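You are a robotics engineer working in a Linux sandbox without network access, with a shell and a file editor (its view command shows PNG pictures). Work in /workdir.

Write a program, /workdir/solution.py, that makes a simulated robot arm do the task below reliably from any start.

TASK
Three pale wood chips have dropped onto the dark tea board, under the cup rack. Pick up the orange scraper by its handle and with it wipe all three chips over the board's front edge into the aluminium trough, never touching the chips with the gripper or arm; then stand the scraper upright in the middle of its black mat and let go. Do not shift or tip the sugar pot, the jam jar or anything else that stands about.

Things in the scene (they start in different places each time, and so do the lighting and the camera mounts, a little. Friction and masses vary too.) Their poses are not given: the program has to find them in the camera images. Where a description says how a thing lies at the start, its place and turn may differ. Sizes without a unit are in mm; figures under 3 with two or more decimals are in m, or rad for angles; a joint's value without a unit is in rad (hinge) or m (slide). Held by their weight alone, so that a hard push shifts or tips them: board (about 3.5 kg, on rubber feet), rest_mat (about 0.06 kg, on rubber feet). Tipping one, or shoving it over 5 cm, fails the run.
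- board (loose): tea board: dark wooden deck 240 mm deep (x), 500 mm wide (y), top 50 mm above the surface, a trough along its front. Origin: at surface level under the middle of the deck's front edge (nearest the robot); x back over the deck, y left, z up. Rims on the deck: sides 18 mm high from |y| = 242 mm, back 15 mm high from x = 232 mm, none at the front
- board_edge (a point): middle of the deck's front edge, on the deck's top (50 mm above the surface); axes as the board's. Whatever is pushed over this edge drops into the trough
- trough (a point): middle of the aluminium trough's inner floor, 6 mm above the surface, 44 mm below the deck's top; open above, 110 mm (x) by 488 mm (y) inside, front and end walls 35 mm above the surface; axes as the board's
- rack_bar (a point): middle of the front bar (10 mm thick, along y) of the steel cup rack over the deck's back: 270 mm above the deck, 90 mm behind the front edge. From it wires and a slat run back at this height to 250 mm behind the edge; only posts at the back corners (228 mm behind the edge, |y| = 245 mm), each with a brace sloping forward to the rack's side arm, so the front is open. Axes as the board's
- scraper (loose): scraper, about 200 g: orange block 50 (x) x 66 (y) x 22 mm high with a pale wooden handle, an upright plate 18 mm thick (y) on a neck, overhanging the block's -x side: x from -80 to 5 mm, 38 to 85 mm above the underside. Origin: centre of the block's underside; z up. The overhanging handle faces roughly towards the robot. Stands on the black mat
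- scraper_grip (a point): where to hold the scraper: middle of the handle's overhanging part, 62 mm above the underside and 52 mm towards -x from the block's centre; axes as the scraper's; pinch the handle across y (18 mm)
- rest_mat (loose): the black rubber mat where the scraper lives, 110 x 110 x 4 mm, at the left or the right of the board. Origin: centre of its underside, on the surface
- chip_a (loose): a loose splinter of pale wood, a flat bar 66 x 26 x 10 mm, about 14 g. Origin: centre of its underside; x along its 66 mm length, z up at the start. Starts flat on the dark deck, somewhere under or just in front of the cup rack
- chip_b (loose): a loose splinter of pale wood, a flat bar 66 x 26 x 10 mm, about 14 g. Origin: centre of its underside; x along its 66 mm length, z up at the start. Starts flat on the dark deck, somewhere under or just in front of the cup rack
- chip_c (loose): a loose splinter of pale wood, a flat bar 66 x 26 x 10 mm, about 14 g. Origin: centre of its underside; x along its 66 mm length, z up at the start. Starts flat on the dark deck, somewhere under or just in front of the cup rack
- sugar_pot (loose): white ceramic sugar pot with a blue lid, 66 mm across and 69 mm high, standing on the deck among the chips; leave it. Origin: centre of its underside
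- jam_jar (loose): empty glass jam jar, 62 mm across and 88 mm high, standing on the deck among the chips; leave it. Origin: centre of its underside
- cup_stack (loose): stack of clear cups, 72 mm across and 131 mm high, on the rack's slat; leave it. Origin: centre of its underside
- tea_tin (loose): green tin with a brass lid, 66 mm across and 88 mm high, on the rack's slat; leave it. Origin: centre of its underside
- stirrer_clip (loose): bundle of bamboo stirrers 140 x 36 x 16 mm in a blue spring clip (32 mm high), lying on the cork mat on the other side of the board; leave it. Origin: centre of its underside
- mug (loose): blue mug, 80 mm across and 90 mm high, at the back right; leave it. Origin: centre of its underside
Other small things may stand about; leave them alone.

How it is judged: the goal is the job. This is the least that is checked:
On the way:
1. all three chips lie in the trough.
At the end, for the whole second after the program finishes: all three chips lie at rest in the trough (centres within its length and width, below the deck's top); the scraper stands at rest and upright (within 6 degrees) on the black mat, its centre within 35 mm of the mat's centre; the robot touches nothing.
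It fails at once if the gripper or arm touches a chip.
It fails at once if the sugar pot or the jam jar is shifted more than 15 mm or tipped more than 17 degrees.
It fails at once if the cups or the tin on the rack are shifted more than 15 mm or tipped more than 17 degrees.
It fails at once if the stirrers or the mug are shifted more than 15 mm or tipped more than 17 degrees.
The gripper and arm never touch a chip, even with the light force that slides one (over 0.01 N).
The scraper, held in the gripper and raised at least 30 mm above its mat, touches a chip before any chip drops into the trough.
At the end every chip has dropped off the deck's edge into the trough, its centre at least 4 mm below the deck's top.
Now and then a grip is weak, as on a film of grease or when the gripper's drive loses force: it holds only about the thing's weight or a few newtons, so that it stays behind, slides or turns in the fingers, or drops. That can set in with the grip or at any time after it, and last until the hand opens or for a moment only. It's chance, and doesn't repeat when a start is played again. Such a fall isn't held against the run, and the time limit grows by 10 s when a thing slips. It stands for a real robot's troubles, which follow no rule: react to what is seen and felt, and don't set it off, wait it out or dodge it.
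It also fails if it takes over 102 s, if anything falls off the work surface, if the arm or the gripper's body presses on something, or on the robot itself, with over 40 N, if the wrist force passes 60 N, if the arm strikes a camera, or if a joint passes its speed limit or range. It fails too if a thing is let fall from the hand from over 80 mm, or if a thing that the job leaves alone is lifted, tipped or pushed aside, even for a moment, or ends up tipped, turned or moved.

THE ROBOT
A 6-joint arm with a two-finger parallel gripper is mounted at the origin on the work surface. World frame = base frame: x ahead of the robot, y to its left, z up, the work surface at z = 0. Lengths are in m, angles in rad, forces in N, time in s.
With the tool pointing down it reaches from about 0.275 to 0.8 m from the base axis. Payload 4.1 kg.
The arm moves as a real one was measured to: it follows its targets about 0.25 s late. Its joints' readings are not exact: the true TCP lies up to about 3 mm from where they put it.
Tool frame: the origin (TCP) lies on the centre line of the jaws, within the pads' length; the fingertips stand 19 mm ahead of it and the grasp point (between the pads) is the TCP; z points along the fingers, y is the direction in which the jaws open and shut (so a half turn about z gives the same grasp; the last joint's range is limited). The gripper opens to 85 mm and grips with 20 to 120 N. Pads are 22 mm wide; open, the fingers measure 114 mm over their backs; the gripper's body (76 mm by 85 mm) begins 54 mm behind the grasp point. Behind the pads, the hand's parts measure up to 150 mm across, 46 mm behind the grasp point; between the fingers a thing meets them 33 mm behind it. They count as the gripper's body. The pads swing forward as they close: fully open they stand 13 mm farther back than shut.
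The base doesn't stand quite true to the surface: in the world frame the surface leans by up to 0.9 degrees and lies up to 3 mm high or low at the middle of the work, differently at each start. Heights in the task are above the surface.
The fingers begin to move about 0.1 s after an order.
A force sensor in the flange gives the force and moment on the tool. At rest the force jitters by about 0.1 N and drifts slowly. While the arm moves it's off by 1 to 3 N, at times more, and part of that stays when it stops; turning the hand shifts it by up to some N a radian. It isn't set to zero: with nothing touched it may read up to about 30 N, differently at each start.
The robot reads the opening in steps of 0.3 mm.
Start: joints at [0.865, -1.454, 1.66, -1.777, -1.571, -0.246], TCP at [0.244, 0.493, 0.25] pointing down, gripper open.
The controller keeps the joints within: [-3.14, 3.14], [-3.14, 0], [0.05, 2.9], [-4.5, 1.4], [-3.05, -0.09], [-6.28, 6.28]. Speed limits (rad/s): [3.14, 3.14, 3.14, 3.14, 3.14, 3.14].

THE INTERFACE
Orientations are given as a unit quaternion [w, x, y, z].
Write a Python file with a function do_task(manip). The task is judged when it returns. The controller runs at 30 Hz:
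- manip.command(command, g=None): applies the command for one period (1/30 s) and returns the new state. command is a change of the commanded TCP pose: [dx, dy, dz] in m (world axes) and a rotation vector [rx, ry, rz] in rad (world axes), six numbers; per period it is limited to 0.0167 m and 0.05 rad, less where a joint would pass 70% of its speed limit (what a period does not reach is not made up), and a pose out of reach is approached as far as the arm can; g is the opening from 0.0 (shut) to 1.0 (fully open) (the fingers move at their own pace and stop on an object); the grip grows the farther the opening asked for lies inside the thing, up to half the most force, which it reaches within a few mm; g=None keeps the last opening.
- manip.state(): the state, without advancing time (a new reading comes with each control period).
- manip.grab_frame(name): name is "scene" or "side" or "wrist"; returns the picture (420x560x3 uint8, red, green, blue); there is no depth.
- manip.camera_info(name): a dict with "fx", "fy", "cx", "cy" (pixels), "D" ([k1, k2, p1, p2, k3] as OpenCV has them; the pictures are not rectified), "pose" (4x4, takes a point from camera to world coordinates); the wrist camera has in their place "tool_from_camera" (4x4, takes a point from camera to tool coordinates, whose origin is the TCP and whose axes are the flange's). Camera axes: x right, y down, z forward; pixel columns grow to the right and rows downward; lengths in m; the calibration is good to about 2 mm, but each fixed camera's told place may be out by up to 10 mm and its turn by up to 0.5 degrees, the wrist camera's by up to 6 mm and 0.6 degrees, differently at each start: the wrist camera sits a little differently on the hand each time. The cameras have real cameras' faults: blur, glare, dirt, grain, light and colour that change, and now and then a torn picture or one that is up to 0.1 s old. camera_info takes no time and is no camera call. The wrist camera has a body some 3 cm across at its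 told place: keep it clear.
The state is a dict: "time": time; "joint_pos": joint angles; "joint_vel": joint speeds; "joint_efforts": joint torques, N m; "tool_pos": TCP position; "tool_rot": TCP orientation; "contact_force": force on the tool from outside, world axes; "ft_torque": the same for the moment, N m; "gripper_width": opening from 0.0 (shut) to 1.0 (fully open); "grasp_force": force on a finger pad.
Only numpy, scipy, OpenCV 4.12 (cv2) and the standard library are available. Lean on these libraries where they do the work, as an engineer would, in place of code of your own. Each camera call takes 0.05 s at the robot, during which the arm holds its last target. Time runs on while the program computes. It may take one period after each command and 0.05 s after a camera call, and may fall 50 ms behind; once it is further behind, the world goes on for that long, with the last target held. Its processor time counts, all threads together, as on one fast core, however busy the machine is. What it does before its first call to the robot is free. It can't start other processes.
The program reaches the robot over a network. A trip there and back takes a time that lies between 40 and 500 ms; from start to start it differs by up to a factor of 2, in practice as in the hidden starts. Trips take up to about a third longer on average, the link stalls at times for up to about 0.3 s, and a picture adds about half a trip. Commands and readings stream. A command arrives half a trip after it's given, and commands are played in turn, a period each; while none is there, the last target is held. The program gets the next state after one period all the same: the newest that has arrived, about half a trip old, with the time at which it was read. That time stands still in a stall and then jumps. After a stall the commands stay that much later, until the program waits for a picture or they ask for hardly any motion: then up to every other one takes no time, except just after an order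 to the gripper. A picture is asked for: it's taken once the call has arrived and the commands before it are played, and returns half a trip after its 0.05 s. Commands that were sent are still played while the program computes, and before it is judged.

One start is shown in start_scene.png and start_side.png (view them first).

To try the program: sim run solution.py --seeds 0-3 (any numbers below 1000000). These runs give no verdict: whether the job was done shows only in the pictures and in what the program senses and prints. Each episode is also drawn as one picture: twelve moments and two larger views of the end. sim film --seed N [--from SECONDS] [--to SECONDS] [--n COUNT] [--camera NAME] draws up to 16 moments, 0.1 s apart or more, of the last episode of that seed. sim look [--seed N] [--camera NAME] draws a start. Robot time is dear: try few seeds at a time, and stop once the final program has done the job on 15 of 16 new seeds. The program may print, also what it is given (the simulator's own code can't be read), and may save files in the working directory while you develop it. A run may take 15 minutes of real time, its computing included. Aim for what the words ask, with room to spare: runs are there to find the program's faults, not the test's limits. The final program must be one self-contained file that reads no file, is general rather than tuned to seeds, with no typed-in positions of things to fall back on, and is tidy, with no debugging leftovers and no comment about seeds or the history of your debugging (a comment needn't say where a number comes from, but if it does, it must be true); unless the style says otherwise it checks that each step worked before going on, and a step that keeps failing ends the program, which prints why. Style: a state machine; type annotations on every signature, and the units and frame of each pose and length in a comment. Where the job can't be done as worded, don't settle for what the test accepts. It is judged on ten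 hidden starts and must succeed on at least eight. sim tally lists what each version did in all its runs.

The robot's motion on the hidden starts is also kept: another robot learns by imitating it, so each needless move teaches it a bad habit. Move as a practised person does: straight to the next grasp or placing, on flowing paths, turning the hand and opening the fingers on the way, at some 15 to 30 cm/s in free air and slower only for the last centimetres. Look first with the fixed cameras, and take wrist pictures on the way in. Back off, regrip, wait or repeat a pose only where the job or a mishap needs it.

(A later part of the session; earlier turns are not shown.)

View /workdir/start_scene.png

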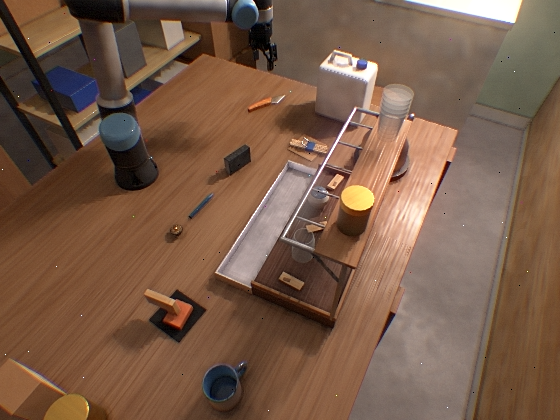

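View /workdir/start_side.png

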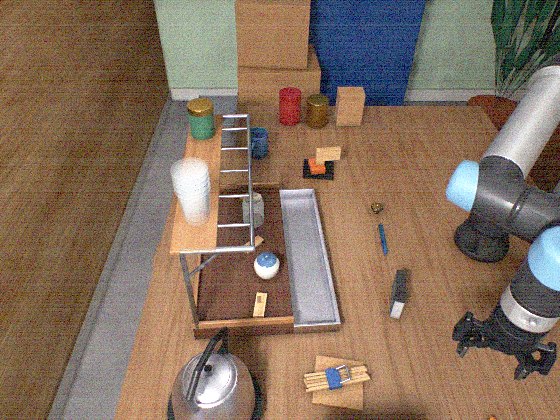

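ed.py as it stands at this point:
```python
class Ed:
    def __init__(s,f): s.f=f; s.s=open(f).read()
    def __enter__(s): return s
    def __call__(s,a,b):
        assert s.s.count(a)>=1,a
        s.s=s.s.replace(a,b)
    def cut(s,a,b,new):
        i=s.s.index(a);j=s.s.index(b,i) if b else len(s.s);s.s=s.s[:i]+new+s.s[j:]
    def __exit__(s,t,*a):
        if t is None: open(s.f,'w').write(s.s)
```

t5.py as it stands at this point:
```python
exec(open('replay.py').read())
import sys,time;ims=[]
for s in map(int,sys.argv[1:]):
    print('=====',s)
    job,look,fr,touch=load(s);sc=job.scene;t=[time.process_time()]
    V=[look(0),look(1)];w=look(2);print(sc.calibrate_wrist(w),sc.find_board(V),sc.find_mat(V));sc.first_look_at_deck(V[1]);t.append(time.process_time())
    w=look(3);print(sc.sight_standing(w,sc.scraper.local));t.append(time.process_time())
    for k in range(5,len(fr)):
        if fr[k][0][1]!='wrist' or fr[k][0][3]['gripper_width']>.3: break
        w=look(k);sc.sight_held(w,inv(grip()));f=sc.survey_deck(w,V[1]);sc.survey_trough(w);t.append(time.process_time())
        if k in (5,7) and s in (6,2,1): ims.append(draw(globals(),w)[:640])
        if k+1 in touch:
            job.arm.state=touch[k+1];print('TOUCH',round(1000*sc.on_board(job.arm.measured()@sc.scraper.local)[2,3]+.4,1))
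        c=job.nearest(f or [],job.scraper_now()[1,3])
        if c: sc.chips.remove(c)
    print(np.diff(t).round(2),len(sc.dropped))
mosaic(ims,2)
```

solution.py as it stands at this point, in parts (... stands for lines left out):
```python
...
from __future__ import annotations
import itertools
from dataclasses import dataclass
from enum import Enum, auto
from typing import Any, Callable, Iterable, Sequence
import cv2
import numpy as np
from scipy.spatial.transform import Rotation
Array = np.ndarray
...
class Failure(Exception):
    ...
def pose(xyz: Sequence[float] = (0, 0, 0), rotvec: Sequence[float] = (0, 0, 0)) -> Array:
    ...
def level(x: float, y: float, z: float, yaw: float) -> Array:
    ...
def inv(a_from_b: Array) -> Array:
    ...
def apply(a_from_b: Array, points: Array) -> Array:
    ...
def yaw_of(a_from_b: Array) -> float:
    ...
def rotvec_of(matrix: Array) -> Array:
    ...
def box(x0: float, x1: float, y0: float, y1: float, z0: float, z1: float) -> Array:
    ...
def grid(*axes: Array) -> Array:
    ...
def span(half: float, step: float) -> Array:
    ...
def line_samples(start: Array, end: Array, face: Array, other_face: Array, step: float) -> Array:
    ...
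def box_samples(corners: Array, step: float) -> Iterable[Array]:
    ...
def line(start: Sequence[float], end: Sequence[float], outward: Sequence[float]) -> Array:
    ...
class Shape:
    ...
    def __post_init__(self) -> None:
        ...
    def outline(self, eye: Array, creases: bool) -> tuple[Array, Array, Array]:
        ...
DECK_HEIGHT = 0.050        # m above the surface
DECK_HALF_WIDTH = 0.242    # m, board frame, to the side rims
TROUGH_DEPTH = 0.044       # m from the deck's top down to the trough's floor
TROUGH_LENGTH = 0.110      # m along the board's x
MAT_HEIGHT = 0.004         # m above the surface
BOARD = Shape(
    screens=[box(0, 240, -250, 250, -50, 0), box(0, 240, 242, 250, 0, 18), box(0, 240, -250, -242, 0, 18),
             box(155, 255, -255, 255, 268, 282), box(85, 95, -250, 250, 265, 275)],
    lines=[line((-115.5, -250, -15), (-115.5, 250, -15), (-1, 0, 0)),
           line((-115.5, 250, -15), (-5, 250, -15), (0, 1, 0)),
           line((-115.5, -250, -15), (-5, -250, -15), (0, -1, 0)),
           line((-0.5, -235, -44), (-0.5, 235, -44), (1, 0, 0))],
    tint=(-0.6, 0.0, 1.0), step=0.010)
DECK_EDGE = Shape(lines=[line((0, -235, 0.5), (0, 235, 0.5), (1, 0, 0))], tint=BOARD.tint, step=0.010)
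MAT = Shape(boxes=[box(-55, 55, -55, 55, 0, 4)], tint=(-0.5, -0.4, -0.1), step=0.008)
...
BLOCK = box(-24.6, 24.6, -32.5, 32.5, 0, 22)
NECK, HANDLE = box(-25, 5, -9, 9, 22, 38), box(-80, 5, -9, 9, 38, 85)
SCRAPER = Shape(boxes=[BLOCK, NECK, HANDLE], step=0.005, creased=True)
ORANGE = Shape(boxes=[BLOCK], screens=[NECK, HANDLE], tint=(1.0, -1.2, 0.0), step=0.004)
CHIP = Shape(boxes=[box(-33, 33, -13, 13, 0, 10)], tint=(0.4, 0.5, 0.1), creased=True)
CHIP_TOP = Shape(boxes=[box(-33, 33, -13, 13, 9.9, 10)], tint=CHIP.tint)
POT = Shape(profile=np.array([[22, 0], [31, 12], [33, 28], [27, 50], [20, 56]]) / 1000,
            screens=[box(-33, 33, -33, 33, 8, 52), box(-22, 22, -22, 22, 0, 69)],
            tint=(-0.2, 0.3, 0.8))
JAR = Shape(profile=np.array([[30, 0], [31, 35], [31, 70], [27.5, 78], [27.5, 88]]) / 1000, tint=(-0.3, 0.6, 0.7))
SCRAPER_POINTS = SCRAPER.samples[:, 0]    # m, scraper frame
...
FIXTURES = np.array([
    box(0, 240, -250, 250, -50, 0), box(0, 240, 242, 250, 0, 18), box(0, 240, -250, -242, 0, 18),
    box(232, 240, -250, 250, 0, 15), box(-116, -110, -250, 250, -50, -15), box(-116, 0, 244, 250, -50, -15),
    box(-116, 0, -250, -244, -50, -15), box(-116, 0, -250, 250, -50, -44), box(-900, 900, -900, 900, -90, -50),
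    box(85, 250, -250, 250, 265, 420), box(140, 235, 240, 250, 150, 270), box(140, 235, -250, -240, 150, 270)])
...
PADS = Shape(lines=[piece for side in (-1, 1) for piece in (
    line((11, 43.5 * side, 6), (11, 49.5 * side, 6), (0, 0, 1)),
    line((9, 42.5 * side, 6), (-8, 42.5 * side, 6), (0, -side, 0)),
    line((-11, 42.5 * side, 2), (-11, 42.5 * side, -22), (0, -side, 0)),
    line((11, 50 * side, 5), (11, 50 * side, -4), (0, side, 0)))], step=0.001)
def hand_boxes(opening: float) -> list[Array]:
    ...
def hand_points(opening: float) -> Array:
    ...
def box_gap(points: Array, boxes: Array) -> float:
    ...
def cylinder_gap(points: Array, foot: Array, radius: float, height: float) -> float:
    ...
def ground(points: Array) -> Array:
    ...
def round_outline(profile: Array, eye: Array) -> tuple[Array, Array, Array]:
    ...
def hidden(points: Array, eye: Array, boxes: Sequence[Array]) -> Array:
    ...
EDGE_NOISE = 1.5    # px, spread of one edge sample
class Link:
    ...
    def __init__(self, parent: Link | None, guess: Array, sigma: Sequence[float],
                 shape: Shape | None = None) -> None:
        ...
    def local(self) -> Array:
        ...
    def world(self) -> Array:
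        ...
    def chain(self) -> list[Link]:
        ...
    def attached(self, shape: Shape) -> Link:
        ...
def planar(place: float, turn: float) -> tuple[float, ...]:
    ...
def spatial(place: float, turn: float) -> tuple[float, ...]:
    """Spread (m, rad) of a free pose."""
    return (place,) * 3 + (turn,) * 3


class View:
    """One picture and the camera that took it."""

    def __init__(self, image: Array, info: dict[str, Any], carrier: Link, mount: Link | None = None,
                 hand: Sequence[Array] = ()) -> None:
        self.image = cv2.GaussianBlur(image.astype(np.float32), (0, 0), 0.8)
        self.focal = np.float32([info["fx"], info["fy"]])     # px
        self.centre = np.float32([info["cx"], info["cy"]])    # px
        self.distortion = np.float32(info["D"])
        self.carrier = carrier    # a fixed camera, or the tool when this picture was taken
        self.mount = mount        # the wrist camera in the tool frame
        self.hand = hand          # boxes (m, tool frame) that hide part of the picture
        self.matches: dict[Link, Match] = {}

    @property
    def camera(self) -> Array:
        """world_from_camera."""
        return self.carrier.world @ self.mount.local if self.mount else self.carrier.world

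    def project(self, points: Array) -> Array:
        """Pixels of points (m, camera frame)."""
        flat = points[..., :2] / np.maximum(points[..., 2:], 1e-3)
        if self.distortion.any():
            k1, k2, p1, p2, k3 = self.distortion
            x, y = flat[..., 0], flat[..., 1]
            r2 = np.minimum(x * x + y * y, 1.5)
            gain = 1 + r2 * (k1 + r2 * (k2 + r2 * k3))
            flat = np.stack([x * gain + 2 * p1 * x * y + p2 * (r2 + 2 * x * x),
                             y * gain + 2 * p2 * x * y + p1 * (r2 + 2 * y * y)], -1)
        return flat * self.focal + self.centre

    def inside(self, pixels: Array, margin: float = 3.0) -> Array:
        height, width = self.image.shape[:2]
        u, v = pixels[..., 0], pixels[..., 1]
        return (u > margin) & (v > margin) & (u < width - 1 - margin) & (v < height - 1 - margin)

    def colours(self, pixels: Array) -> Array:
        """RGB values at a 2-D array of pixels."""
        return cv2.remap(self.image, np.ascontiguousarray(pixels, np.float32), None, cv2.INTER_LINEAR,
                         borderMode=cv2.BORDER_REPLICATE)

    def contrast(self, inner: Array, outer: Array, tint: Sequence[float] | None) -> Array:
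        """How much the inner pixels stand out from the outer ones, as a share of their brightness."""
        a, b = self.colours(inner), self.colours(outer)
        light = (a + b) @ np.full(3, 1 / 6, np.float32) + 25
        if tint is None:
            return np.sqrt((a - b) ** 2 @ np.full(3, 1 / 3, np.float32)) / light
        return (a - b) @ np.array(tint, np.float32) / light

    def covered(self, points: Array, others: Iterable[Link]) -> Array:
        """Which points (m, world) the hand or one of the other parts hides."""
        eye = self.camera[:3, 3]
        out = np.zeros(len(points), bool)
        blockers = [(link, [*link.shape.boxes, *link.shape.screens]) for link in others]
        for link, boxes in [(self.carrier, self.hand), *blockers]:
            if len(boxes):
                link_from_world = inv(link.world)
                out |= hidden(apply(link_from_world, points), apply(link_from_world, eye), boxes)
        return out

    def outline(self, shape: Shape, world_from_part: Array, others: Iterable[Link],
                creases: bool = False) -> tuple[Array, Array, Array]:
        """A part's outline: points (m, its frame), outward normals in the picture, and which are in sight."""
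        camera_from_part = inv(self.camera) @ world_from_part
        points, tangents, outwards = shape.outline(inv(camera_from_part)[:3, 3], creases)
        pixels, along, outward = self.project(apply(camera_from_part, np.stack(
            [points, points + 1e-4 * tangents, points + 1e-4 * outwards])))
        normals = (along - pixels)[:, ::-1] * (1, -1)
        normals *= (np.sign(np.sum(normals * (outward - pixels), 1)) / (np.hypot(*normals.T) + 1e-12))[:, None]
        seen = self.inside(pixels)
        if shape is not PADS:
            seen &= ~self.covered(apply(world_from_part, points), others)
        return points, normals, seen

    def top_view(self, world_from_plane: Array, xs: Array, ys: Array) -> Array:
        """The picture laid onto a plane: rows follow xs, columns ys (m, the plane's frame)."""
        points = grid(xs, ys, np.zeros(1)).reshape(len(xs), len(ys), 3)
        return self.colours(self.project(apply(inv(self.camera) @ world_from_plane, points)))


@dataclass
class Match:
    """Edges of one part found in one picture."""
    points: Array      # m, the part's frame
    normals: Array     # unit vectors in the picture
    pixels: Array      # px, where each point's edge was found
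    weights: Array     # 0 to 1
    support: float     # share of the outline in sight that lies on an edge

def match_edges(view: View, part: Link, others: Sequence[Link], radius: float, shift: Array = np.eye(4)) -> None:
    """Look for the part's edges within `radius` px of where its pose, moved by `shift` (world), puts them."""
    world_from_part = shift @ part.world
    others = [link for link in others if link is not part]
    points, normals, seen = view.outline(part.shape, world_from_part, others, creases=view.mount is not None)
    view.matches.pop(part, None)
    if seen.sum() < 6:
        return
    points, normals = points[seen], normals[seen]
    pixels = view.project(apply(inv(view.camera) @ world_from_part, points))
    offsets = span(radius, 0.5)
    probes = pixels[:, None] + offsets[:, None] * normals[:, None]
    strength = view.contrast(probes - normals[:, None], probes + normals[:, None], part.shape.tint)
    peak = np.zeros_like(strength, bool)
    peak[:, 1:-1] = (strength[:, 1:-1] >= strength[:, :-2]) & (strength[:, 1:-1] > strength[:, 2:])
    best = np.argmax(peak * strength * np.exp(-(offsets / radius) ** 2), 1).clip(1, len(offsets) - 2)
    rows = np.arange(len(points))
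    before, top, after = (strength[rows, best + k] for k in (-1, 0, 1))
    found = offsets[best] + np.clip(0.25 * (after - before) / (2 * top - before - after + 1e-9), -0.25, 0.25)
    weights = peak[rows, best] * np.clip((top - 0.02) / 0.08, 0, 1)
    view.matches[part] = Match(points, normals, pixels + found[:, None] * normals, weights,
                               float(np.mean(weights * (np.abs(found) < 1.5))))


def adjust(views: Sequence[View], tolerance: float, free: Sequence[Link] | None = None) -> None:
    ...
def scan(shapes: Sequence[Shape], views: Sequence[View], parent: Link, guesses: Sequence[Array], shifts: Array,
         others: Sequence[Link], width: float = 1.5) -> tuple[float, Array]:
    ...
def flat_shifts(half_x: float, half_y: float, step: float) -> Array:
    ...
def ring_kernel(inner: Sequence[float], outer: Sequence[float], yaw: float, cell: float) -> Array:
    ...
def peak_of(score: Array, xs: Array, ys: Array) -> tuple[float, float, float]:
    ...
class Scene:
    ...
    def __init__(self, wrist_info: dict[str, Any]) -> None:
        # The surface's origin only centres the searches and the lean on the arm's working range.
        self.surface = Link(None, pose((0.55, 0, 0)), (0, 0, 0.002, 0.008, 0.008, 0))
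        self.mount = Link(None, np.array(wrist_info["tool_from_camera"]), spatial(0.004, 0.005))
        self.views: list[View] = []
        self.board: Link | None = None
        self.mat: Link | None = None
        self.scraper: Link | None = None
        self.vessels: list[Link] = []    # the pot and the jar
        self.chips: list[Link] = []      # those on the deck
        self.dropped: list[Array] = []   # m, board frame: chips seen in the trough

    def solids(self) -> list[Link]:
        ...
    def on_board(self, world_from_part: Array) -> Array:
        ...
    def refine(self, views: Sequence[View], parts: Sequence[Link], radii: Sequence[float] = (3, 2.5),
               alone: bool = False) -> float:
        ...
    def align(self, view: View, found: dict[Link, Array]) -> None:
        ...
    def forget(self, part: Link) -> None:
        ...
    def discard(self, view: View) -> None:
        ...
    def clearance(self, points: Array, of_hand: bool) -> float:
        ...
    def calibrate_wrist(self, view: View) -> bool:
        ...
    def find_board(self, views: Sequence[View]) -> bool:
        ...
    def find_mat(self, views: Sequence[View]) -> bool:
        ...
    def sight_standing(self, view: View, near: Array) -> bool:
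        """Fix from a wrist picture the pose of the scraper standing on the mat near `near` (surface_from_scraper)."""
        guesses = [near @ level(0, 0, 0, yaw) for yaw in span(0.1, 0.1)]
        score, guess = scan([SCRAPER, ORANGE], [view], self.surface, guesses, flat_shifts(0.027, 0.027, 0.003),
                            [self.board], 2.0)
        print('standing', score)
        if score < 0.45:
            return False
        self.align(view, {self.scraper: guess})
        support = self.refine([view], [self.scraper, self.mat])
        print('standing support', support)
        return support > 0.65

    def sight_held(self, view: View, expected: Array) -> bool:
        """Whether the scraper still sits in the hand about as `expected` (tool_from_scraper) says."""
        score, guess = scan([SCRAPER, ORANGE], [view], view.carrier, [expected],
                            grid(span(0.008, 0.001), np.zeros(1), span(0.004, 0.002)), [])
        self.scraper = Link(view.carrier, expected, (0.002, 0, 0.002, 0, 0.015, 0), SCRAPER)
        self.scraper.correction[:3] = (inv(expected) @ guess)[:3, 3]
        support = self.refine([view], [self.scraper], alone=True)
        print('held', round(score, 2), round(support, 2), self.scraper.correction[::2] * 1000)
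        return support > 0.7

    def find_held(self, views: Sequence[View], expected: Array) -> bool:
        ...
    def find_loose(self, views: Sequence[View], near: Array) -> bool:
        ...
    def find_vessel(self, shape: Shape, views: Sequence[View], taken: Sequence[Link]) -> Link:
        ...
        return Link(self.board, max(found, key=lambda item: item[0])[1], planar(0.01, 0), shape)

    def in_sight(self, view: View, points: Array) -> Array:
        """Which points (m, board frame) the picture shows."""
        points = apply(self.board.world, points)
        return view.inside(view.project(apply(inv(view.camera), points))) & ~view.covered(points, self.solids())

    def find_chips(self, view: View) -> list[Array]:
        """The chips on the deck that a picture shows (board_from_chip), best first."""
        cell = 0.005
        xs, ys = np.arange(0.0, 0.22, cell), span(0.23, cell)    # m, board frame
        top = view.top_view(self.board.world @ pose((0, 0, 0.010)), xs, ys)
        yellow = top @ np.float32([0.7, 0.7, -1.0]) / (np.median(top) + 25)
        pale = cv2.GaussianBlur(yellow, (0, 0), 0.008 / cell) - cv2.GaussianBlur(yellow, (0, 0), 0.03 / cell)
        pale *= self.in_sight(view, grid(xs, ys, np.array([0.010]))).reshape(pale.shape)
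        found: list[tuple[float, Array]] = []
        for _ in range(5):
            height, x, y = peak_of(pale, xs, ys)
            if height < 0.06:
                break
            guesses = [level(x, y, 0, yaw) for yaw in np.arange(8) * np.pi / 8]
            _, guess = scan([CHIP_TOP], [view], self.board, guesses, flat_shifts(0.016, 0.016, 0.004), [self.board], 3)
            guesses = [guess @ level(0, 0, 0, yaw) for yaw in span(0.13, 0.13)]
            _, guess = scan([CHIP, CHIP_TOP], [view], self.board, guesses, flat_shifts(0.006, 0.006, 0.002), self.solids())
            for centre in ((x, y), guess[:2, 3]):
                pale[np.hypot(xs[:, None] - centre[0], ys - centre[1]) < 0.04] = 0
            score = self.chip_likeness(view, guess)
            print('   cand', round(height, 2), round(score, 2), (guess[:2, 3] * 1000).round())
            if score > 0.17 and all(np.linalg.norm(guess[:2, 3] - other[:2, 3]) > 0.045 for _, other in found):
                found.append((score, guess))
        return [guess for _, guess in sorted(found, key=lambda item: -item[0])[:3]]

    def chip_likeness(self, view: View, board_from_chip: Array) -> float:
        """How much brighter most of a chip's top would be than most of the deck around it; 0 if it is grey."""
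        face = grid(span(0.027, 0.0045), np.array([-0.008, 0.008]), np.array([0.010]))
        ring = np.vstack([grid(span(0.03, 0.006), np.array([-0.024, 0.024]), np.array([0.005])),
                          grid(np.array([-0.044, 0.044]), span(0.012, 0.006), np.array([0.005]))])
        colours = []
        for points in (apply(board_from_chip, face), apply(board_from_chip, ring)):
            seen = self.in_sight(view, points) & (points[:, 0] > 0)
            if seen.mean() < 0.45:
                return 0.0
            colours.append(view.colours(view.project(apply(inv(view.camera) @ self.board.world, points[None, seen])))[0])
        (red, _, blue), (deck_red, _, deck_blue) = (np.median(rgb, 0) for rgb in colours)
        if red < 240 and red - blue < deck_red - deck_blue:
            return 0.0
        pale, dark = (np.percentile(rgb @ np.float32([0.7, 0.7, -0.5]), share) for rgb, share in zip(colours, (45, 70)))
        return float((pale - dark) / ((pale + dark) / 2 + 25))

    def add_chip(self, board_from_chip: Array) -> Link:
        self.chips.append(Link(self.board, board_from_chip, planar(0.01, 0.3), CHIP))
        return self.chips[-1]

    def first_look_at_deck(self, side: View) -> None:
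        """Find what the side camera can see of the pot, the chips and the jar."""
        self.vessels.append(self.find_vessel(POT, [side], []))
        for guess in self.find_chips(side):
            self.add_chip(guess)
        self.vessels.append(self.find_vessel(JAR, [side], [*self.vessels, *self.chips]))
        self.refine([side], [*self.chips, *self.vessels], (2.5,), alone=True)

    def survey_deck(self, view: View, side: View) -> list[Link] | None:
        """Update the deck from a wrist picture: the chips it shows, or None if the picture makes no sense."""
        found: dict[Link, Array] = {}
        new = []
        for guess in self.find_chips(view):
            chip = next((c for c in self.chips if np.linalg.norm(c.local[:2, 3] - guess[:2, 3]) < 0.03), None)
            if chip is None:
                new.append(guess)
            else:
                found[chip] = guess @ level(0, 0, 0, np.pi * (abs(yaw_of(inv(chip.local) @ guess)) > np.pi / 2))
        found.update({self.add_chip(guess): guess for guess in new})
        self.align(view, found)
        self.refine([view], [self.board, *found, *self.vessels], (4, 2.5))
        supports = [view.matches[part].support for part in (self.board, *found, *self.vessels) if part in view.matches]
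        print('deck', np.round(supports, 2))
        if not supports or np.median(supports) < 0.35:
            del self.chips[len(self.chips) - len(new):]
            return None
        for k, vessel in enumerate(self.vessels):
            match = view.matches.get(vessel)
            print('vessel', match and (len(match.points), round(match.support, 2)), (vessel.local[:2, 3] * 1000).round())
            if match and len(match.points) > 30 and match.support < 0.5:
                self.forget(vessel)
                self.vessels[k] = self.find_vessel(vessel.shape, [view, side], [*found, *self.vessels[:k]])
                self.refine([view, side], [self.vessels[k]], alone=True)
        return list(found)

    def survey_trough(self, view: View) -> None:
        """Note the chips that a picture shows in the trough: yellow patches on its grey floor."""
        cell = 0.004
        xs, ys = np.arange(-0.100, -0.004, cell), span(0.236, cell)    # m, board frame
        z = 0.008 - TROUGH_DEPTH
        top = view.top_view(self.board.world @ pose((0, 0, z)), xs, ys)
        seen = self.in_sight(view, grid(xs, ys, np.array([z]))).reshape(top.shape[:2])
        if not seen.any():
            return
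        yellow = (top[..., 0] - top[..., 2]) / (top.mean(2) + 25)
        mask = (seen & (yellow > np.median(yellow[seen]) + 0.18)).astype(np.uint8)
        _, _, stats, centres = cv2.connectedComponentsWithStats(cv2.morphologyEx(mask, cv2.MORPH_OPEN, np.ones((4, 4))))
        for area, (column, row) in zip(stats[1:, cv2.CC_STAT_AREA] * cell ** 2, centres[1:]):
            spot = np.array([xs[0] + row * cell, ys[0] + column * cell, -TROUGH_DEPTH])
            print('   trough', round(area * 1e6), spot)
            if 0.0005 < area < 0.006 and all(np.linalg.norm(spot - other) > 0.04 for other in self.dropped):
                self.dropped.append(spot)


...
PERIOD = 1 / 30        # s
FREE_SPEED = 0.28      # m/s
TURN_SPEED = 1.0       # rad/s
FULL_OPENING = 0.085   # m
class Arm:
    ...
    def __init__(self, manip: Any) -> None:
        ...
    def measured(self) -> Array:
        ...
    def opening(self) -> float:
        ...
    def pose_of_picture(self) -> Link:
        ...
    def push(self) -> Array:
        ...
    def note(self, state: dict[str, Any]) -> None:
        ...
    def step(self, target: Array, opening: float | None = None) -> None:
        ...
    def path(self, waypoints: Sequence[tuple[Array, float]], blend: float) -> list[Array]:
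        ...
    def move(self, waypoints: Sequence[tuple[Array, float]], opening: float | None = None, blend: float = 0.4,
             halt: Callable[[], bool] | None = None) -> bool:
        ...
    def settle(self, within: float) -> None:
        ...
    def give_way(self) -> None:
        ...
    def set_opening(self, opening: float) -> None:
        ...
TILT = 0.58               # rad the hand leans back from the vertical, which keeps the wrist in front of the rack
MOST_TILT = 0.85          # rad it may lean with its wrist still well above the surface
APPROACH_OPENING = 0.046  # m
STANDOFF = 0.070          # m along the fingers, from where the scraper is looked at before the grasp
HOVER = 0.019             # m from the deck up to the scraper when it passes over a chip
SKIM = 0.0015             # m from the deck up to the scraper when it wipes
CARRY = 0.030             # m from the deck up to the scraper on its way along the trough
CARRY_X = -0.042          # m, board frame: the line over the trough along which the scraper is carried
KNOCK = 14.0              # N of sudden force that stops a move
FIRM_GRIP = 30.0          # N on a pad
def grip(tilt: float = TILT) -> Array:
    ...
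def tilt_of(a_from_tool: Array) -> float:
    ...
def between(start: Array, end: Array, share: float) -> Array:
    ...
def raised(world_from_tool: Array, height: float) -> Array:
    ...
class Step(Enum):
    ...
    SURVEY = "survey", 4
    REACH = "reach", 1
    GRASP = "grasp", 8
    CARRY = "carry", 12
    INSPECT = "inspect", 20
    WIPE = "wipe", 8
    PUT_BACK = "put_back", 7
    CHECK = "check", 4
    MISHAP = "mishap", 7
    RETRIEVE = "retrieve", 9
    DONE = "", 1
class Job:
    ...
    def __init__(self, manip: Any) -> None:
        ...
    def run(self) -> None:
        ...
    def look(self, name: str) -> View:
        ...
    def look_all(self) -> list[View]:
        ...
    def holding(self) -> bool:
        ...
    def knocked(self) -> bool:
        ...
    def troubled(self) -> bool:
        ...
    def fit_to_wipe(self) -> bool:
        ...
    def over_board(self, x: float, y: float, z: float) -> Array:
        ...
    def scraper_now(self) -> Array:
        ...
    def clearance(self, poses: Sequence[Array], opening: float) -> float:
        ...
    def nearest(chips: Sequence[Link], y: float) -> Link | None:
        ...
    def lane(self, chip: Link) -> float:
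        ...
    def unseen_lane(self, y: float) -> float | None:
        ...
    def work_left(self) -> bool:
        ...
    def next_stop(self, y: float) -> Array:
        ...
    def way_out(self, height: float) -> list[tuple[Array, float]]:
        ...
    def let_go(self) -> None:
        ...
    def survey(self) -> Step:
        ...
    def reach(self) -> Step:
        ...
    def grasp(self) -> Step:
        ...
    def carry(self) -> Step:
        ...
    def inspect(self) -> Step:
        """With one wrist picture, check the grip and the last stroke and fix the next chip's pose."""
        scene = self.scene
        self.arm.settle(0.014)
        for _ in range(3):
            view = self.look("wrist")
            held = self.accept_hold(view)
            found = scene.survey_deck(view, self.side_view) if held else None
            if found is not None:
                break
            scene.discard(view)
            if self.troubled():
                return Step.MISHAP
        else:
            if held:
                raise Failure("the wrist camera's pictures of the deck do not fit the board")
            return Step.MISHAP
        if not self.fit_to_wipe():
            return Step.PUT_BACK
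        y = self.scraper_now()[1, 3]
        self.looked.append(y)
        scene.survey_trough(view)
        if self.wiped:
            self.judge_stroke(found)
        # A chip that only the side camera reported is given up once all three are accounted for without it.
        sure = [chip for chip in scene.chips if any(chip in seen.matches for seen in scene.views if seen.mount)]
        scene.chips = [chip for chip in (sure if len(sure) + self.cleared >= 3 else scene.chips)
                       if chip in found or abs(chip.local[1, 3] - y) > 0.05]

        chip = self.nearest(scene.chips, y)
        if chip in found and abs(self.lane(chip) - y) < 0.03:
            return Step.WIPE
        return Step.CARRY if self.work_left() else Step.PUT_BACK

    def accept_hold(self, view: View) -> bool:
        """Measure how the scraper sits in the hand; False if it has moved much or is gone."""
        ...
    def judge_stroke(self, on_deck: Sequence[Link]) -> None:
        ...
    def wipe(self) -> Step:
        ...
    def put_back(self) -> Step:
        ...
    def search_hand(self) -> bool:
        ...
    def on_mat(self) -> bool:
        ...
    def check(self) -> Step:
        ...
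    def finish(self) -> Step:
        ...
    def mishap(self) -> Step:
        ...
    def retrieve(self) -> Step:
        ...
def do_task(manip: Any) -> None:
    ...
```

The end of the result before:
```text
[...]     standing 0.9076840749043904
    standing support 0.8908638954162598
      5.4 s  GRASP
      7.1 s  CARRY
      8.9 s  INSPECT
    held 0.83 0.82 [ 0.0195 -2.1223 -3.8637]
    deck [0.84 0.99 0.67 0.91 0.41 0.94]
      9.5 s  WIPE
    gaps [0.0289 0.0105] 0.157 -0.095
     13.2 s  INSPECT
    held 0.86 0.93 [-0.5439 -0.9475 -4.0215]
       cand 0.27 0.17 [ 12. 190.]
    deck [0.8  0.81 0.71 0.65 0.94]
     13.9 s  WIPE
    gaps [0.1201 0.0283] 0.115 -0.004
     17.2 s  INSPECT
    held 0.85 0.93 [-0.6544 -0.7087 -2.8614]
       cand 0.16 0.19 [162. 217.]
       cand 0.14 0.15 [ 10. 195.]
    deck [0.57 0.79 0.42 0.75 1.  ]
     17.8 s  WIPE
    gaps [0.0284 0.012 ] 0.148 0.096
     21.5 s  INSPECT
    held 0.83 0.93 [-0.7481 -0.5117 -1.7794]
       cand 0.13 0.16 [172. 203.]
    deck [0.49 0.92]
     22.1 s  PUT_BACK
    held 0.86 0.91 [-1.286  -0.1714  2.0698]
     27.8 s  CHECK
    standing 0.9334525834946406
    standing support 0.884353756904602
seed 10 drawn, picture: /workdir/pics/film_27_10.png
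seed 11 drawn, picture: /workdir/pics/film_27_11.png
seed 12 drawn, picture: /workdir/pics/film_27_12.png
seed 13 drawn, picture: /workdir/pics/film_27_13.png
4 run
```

```bash
cd /workdir; grep "Three\|deck is\|Stopped" last.txt; cat > t6.py <<'E'
exec(open('replay.py').read())
import sys
ims=[]
for s in map(int,sys.argv[1:]):
    job,look,fr,touch=load(s);sc=job.scene
    V=[look(0),look(1)];w=look(2);sc.calibrate_wrist(w),sc.find_board(V),sc.find_mat(V);sc.first_look_at_deck(V[1])
    w=look(3);sc.sight_standing(w,sc.scraper.local)
    for k in range(4,8):
        w=look(k);sc.sight_held(w,inv(grip()));f=sc.survey_deck(w,V[1]);sc.survey_trough(w)
        if k>4: ims.append(draw(globals(),w)[:600])
        c=job.nearest(f or [],job.scraper_now()[1,3])
        if c: sc.chips.remove(c)
mosaic(ims,2)
E
python3 t6.py 12 13 >/dev/null
```

View /workdir/m.png

View /workdir/pics/film_27_13.png

```text
    Three chips are in the trough and the scraper stands on its mat.
    Three chips are in the trough and the scraper stands on its mat.
    Three chips are in the trough and the scraper stands on its mat.
    Three chips are in the trough and the scraper stands on its mat.
```

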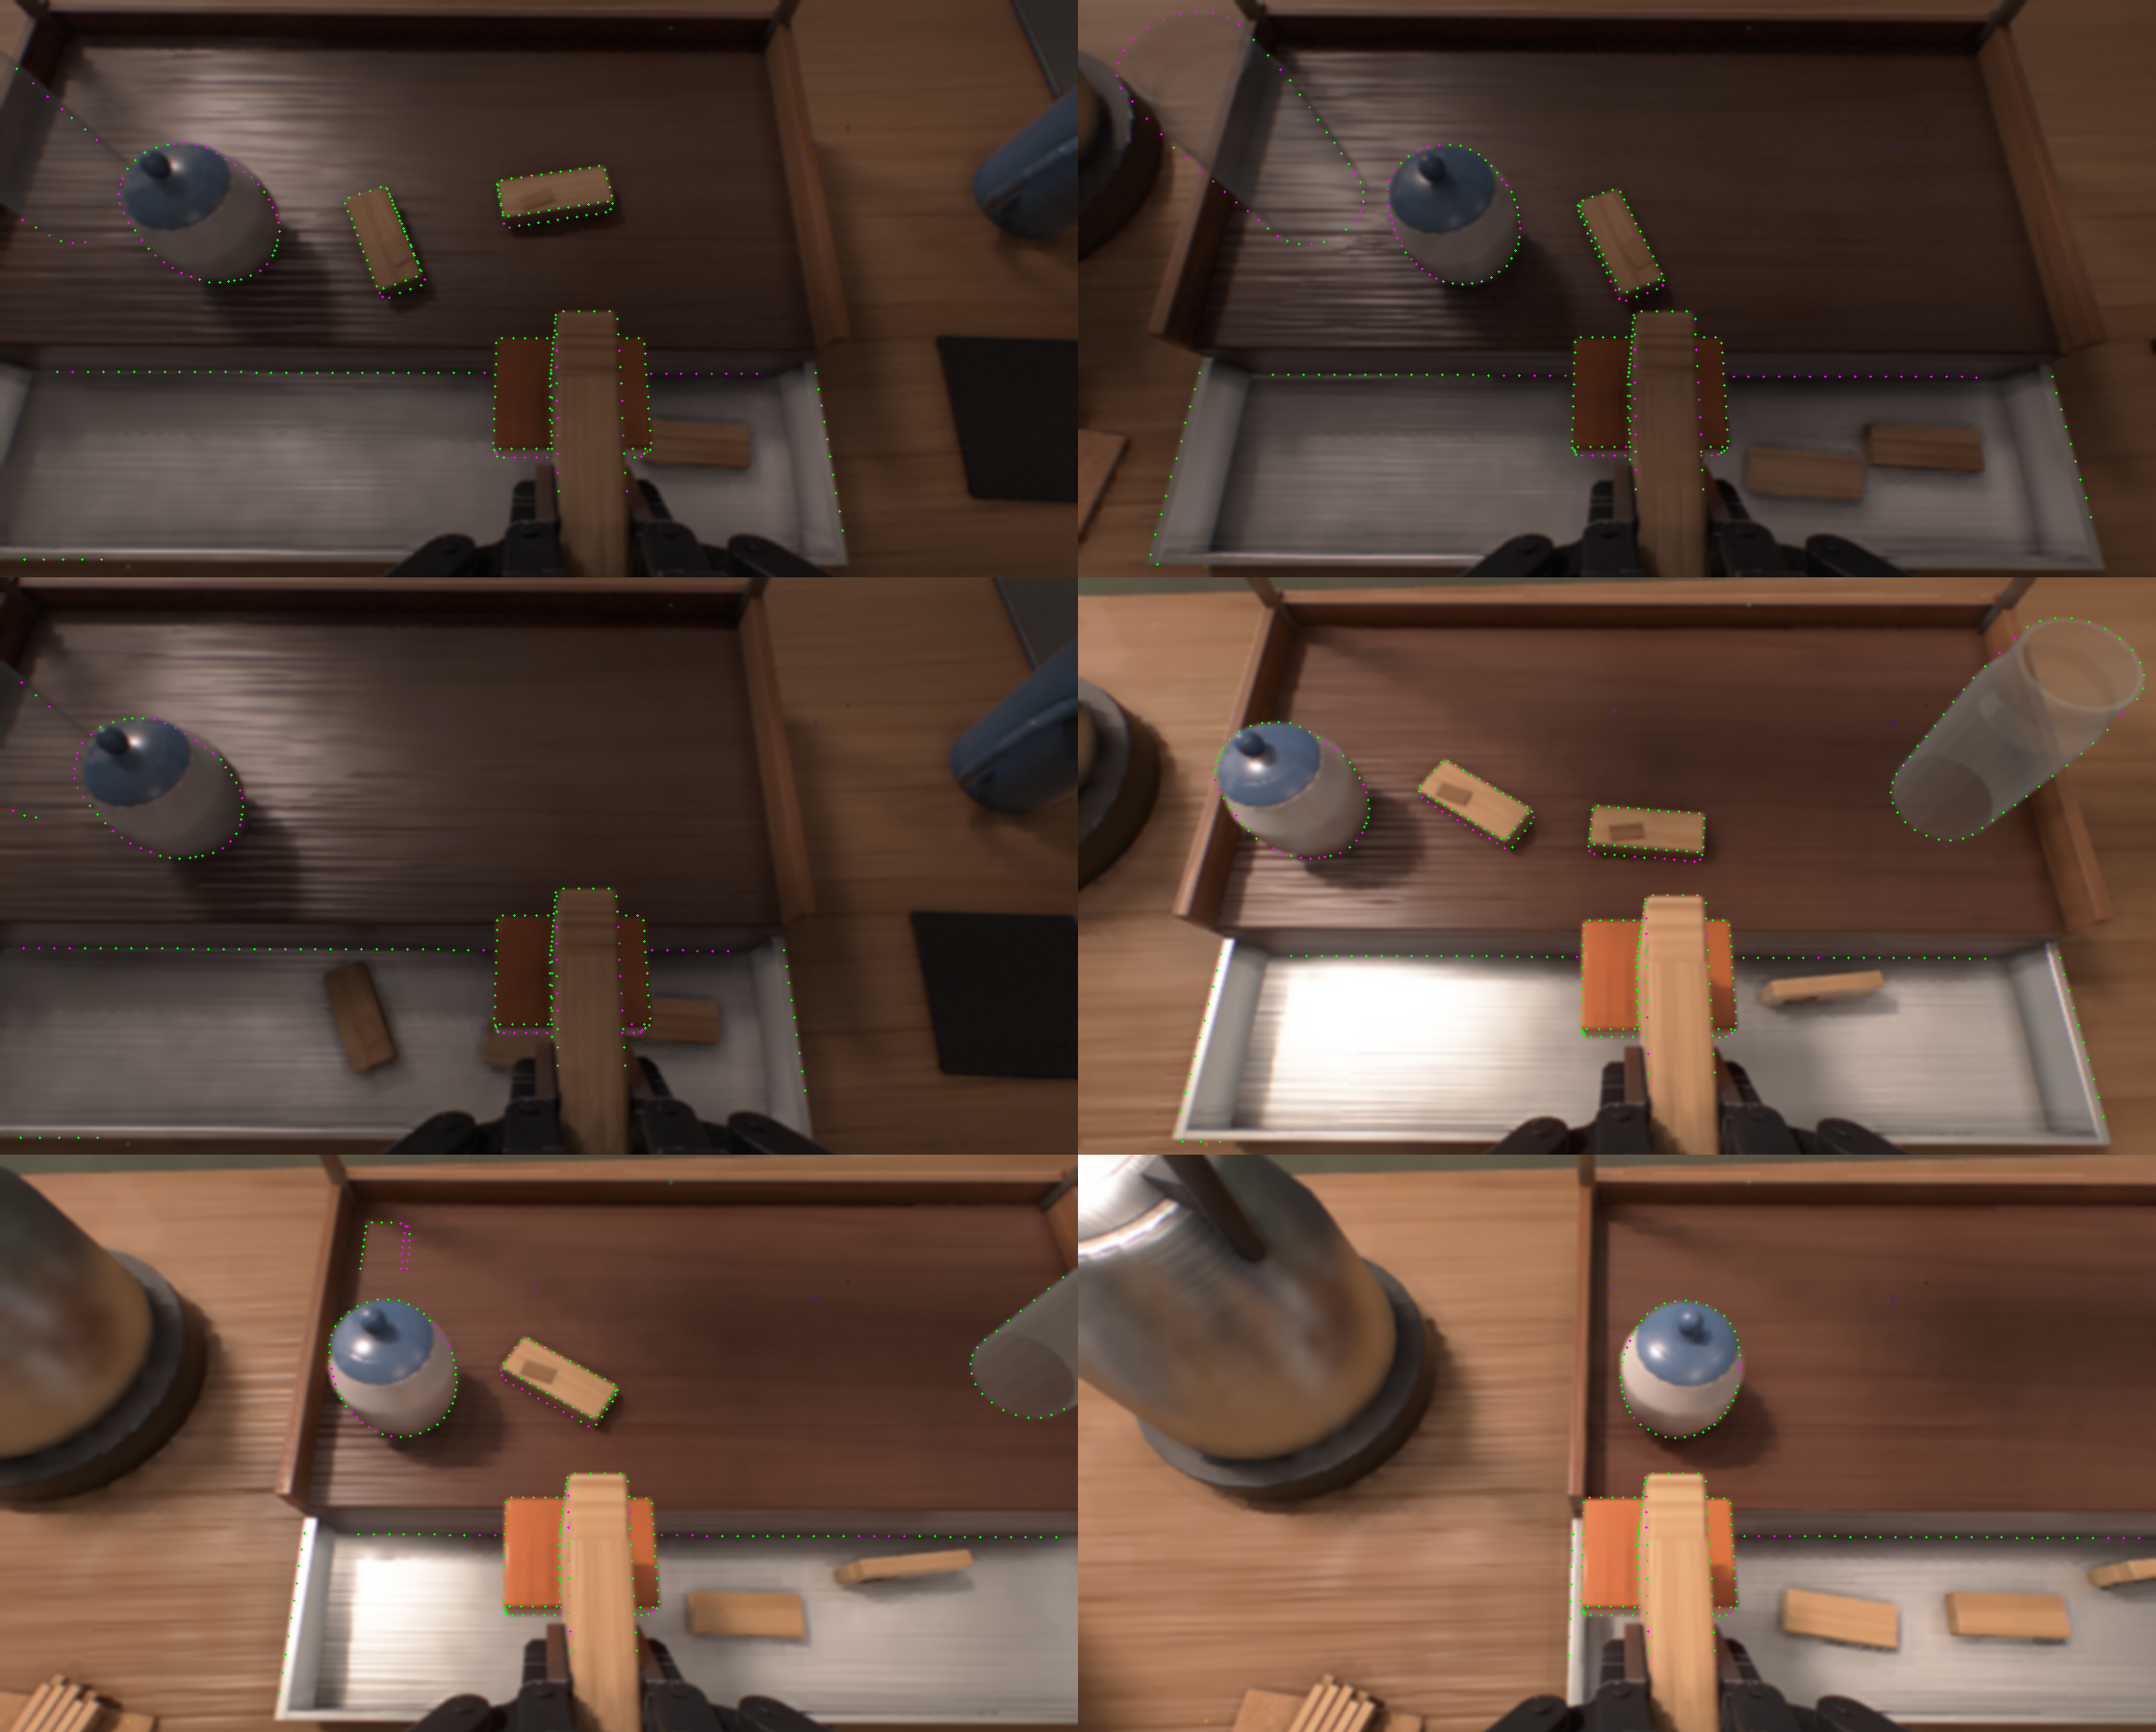

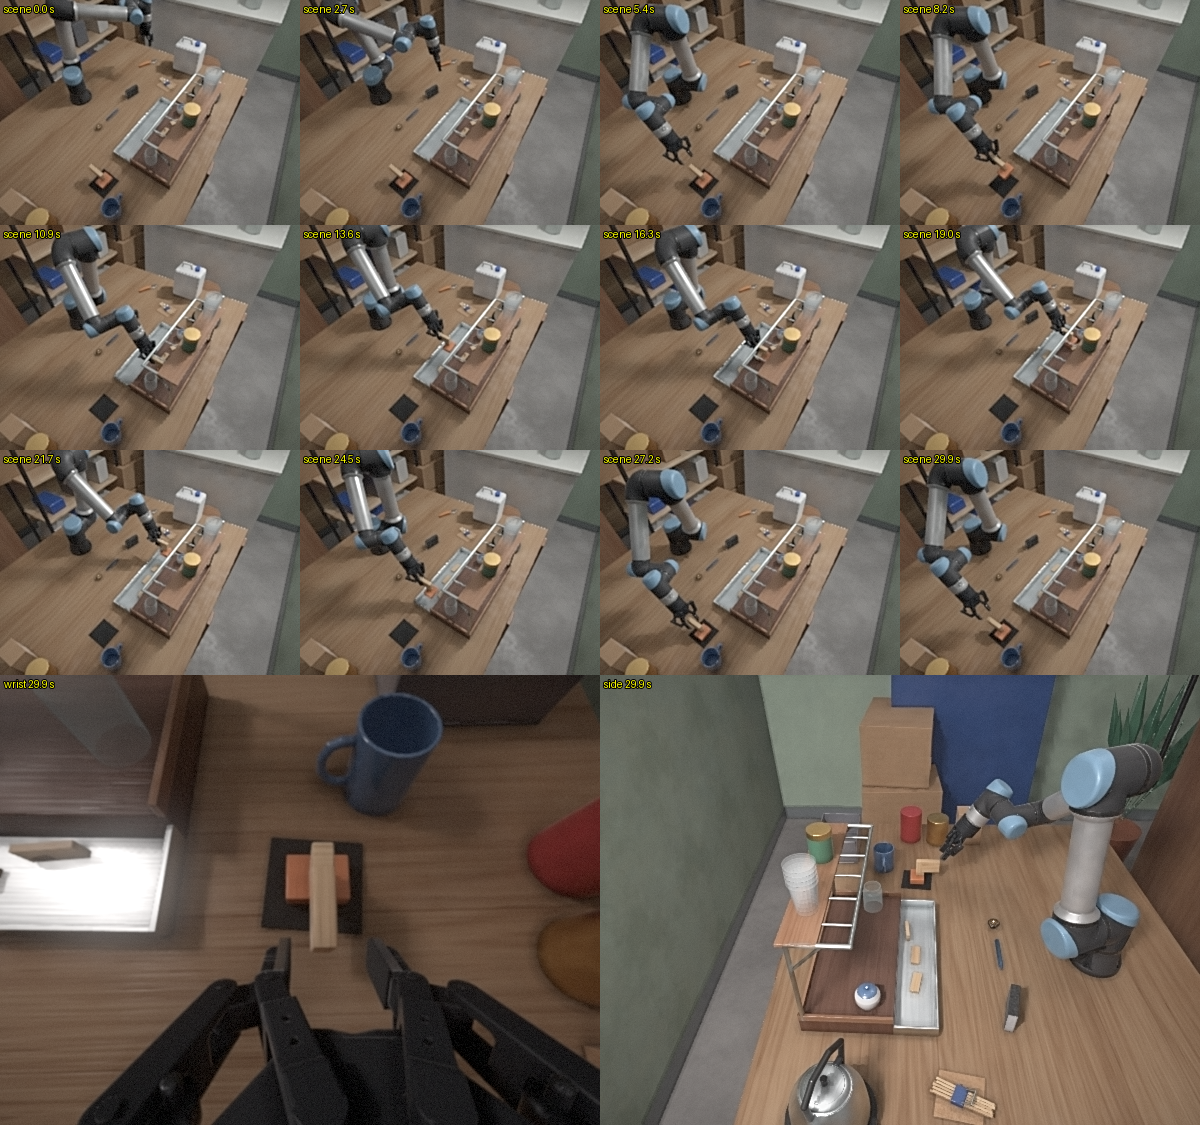

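```bash
cd /workdir; python3 - <<'E'
from ed import Ed
with Ed('p1.py') as r:
    r('''    support: float     # share of the outline in sight that lies on an edge
''','''    hits: Array        # 0 to 1: whether the edge was where it was expected

    @property
    def support(self) -> float:
        """Share of the outline in sight that lies on an edge."""
        return float(self.hits.mean())

    @property
    def weaker_support(self) -> float:
        """The same for the upright or the level edges, whichever fit worse: a part slid along its length shows here."""
        upright = np.abs(self.normals[:, 0]) > np.abs(self.normals[:, 1])
        return min(float(self.hits[group].sum() / (group.sum() + 1)) for group in (upright, ~upright))
''')
    r("float(np.mean(weights * (np.abs(found) < 1.5))))","weights * (np.abs(found) < 1.5))")
with Ed('p2.py') as r:
    r('''        support = self.refine([view], [self.scraper, self.mat])
        print('standing support', support)
        return support > 0.65
''','''        self.refine([view], [self.scraper, self.mat])
        return self.scraper_fits(view)

    def scraper_fits(self, view: View) -> bool:
        match = view.matches.get(self.scraper)
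        print('fits', match and (round(match.support, 2), round(match.weaker_support, 2)))
        return match is not None and match.support > 0.55 and match.weaker_support > 0.45
''')
    r('''        support = self.refine([view], [self.scraper], alone=True)
        print('held', round(score, 2), round(support, 2), self.scraper.correction[::2] * 1000)
        return support > 0.7
''','''        self.refine([view], [self.scraper], alone=True)
        print('held', round(score, 2), self.scraper.correction[::2] * 1000)
        return self.scraper_fits(view)
''')
    r("def find_chips(self, view: View) -> list[Array]:","def find_chips(self, view: View) -> list[tuple[float, Array]]:")
    r("shows (board_from_chip), best first","shows (likeness, board_from_chip), best first")
    r("return [guess for _, guess in sorted(found, key=lambda item: -item[0])[:3]]","return sorted(found, key=lambda item: -item[0])[:3]")
    r.cut("    def chip_likeness(","    def first_look",'''    def chip_likeness(self, view: View, board_from_chip: Array) -> float:
        """How much paler and yellower a chip's top would be than the deck on at least three of its sides."""
        along, across = span(0.027, 0.0045), span(0.009, 0.0045)    # m, chip frame
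        patches = [grid(along, across, np.array([0.010]))]
        patches += [grid(along, np.array([side * 0.024]), np.array([0.005])) for side in (-1, 1)]
        patches += [grid(np.array([side * 0.044]), across, np.array([0.005])) for side in (-1, 1)]
        points = apply(board_from_chip, np.vstack(patches))
        patch = np.repeat(np.arange(len(patches)), [len(rows) for rows in patches])
        seen = self.in_sight(view, points) & (points[:, 0] > 0)
        rgb = view.colours(view.project(apply(inv(view.camera) @ self.board.world, points[None])))[0]
        shade = rgb @ np.float32([0.7, 0.7, -0.5])
        face, *sides = (np.median(shade[seen & (patch == k)]) if seen[patch == k].mean() > 0.4 else None
                        for k in range(len(patches)))
        if face is None:
            return 0.0
        return float(sorted(0.0 if side is None else (face - side) / ((face + side) / 2 + 25) for side in sides)[1])

    def add_chip(self, board_from_chip: Array) -> Link:
        self.chips.append(Link(self.board, board_from_chip, planar(0.01, 0.3), CHIP))
        return self.chips[-1]

    def keep_likeliest(self, count: int) -> None:
        """Keep the `count` chips with the most evidence, and any other that has been seen beyond doubt."""
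        ranked = sorted(self.chips, key=lambda chip: -self.evidence[chip])
        self.chips = [chip for rank, chip in enumerate(ranked) if rank < count or self.evidence[chip] > 0.35]

''')
    r('''        for guess in self.find_chips(side):
            self.add_chip(guess)
''','''        for likeness, guess in self.find_chips(side):
            self.evidence[self.add_chip(guess)] = 0.4 * min(likeness, 0.6)
''')
    r("        self.dropped: list","        self.evidence: dict[Link, float] = {}    # each chip's likeness, summed over the pictures\n        self.dropped: list")
    r.cut("        found: dict[Link, Array] = {}\n        new","        self.align(view, found)",'''        known = list(self.chips)
        found: dict[Link, Array] = {}
        likeness: dict[Link, float] = {}
        for score, guess in self.find_chips(view):
            chip = next((c for c in known if np.linalg.norm(c.local[:2, 3] - guess[:2, 3]) < 0.025), None)
            chip = chip or self.add_chip(guess)
            found[chip] = guess @ level(0, 0, 0, np.pi * (abs(yaw_of(inv(chip.local) @ guess)) > np.pi / 2))
            likeness[chip] = score
''')
    r.cut("        if not supports or np.median","    def survey_trough",'''        if max(supports, default=0.0) < 0.45:
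            self.chips = known
            return None
        for chip, score in likeness.items():
            self.evidence[chip] = self.evidence.get(chip, 0.0) + score
        for k, vessel in enumerate(self.vessels):
            match = view.matches.get(vessel)
            if match and len(match.points) > 30 and match.support < 0.5:
                self.vessels[k] = self.better_vessel(vessel, [view, side], [*found, *self.vessels[:k]])
        return list(found)

    def better_vessel(self, vessel: Link, views: Sequence[View], taken: Sequence[Link]) -> Link:
        """The pot or jar as it is, or in a new place if the pictures clearly favour that."""
        rival = self.find_vessel(vessel.shape, views, taken)
        old, new = (scan([link.shape], views, self.board, [link.local], np.zeros((1, 3)), [self.board], 2.0)[0]
                    for link in (vessel, rival))
        print('vessel', old, new, vessel.local[:2, 3], rival.local[:2, 3])
        if new < old + 0.2:
            return vessel
        self.forget(vessel)
        self.refine(views, [rival], alone=True)
        return rival

''')
with Ed('p3.py') as r:
    r.cut("        # A chip that only the side","        chip = self.nearest(scene.chips, y)\n        if chip in",'''        scene.chips = [chip for chip in scene.chips if chip in found or abs(chip.local[1, 3] - y) > 0.05]
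        scene.keep_likeliest(3 - self.cleared)

''')
with Ed('t5.py') as r:
    r("range(5,len(fr))","range(5 if s<10 else 4,min(len(fr),9 if s<10 else 8))")
    r("mosaic(ims,2)","")
E
cat p1.py p2.py p3.py > solution.py
export OMP_NUM_THREADS=1 OPENBLAS_NUM_THREADS=1; python3 t5.py 2 3 4 5 6 7 8 1 10 11 12 13 > o.txt 2>&1; awk '!/cand/ || ($3>0.06 && $3<0.4)' o.txt | grep  "==\|cand\|Err\|fits\|vessel" | tr '\n' ' ' | sed 's/=====/\n/g'
```

```text

 2 fits (0.88, 0.86) fits (0.93, 0.88) fits (0.92, 0.9)    cand 0.09 0.07 [206. 183.] fits (0.93, 0.91) fits (0.9, 0.87) 
 3    cand 0.08 0.32 [ 158. -109.] fits (0.89, 0.84) fits (0.94, 0.9) vessel 0.3186854670818587 0.7391698124967976 [0.0812 0.    ] [0.088 0.   ] fits (0.94, 0.91) fits (0.92, 0.88) fits (0.95, 0.92) 
 4 fits (0.95, 0.92) fits (0.95, 0.92) fits (0.97, 0.93) fits (0.95, 0.93) fits (0.96, 0.92) 
 5    cand 0.24 0.11 [  66. -192.]    cand 0.12 0.26 [75. 95.]    cand 0.09 0.27 [ 54. 104.] fits (0.98, 0.91) fits (0.91, 0.89) fits (0.95, 0.92) fits (0.93, 0.91)    cand 0.08 0.17 [ 14. 201.] fits (0.92, 0.89)    cand 0.07 0.08 [180. 127.] vessel 0.26428031606758096 0.6565771294861678 [0.0693 0.19  ] [ 0.088 -0.094] 
 6    cand 0.11 0.37 [ 66. -83.] fits (0.81, 0.79) fits (0.93, 0.89) fits (0.92, 0.88) fits (0.9, 0.86) fits (0.87, 0.84) 
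 7    cand 0.19 0.28 [ 62. 103.]    cand 0.11 0.22 [  75. -100.] fits (0.93, 0.89) fits (0.9, 0.87) fits (0.96, 0.94) fits (0.97, 0.94) fits (0.98, 0.96) 
 8    cand 0.16 0.34 [  58. -197.]    cand 0.06 0.28 [ 51. 115.] fits (0.91, 0.77) fits (0.89, 0.86) fits (0.89, 0.86) fits (0.94, 0.91) fits (0.93, 0.88) 
 1    cand 0.26 0.39 [102.   0.] fits (0.88, 0.67) fits (0.86, 0.76)    cand 0.11 0.08 [ 198. -114.] fits (0.95, 0.92)    cand 0.42 0.38 [100.   2.] fits (0.95, 0.93) fits (0.94, 0.92)    cand 0.07 0.09 [198. -59.] 
 10    cand 0.11 0.08 [ 59. 128.] fits (0.86, 0.81) fits (0.93, 0.89) fits (1.0, 0.97) fits (0.97, 0.95) fits (1.0, 0.96) 
 11    cand 0.33 0.32 [  61. -194.] fits (0.98, 0.96) fits (0.82, 0.79) fits (0.94, 0.9) fits (0.93, 0.89) fits (0.96, 0.93) vessel 0.5632353287877894 0.6629209802213072 [0.064  0.2017] [0.064 0.206] 
 12    cand 0.09 0.37 [209.   1.] fits (0.87, 0.81) fits (0.75, 0.57)    cand 0.14 0.11 [140.  32.] fits (0.84, 0.79)    cand 0.3 0.3 [65.  6.] vessel 0.3044218401755056 0.3565986624910685 [0.0636 0.0943] [0.064 0.097] fits (0.83, 0.63)    cand 0.12 0.07 [193. 182.]    cand 0.1 0.1 [105. 191.] vessel 0.453927971400823 0.48994581720346575 [0.0632 0.0935] [0.067 0.094] vessel 0.32642014914593737 0.33380825848173884 [0.0963 0.1928] [0.097 0.194] fits (0.82, 0.61) vessel 0.3671280729456032 0.4352647468141796 [0.0631 0.0939] [0.064 0.097] 
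 13    cand 0.12 0.34 [189. -87.] fits (0.89, 0.87) fits (0.82, 0.79) fits (0.93, 0.9)    cand 0.27 0.1 [ 12. 190.] fits (0.93, 0.91)    cand 0.14 0.14 [ 10. 195.] fits (0.93, 0.88)
```

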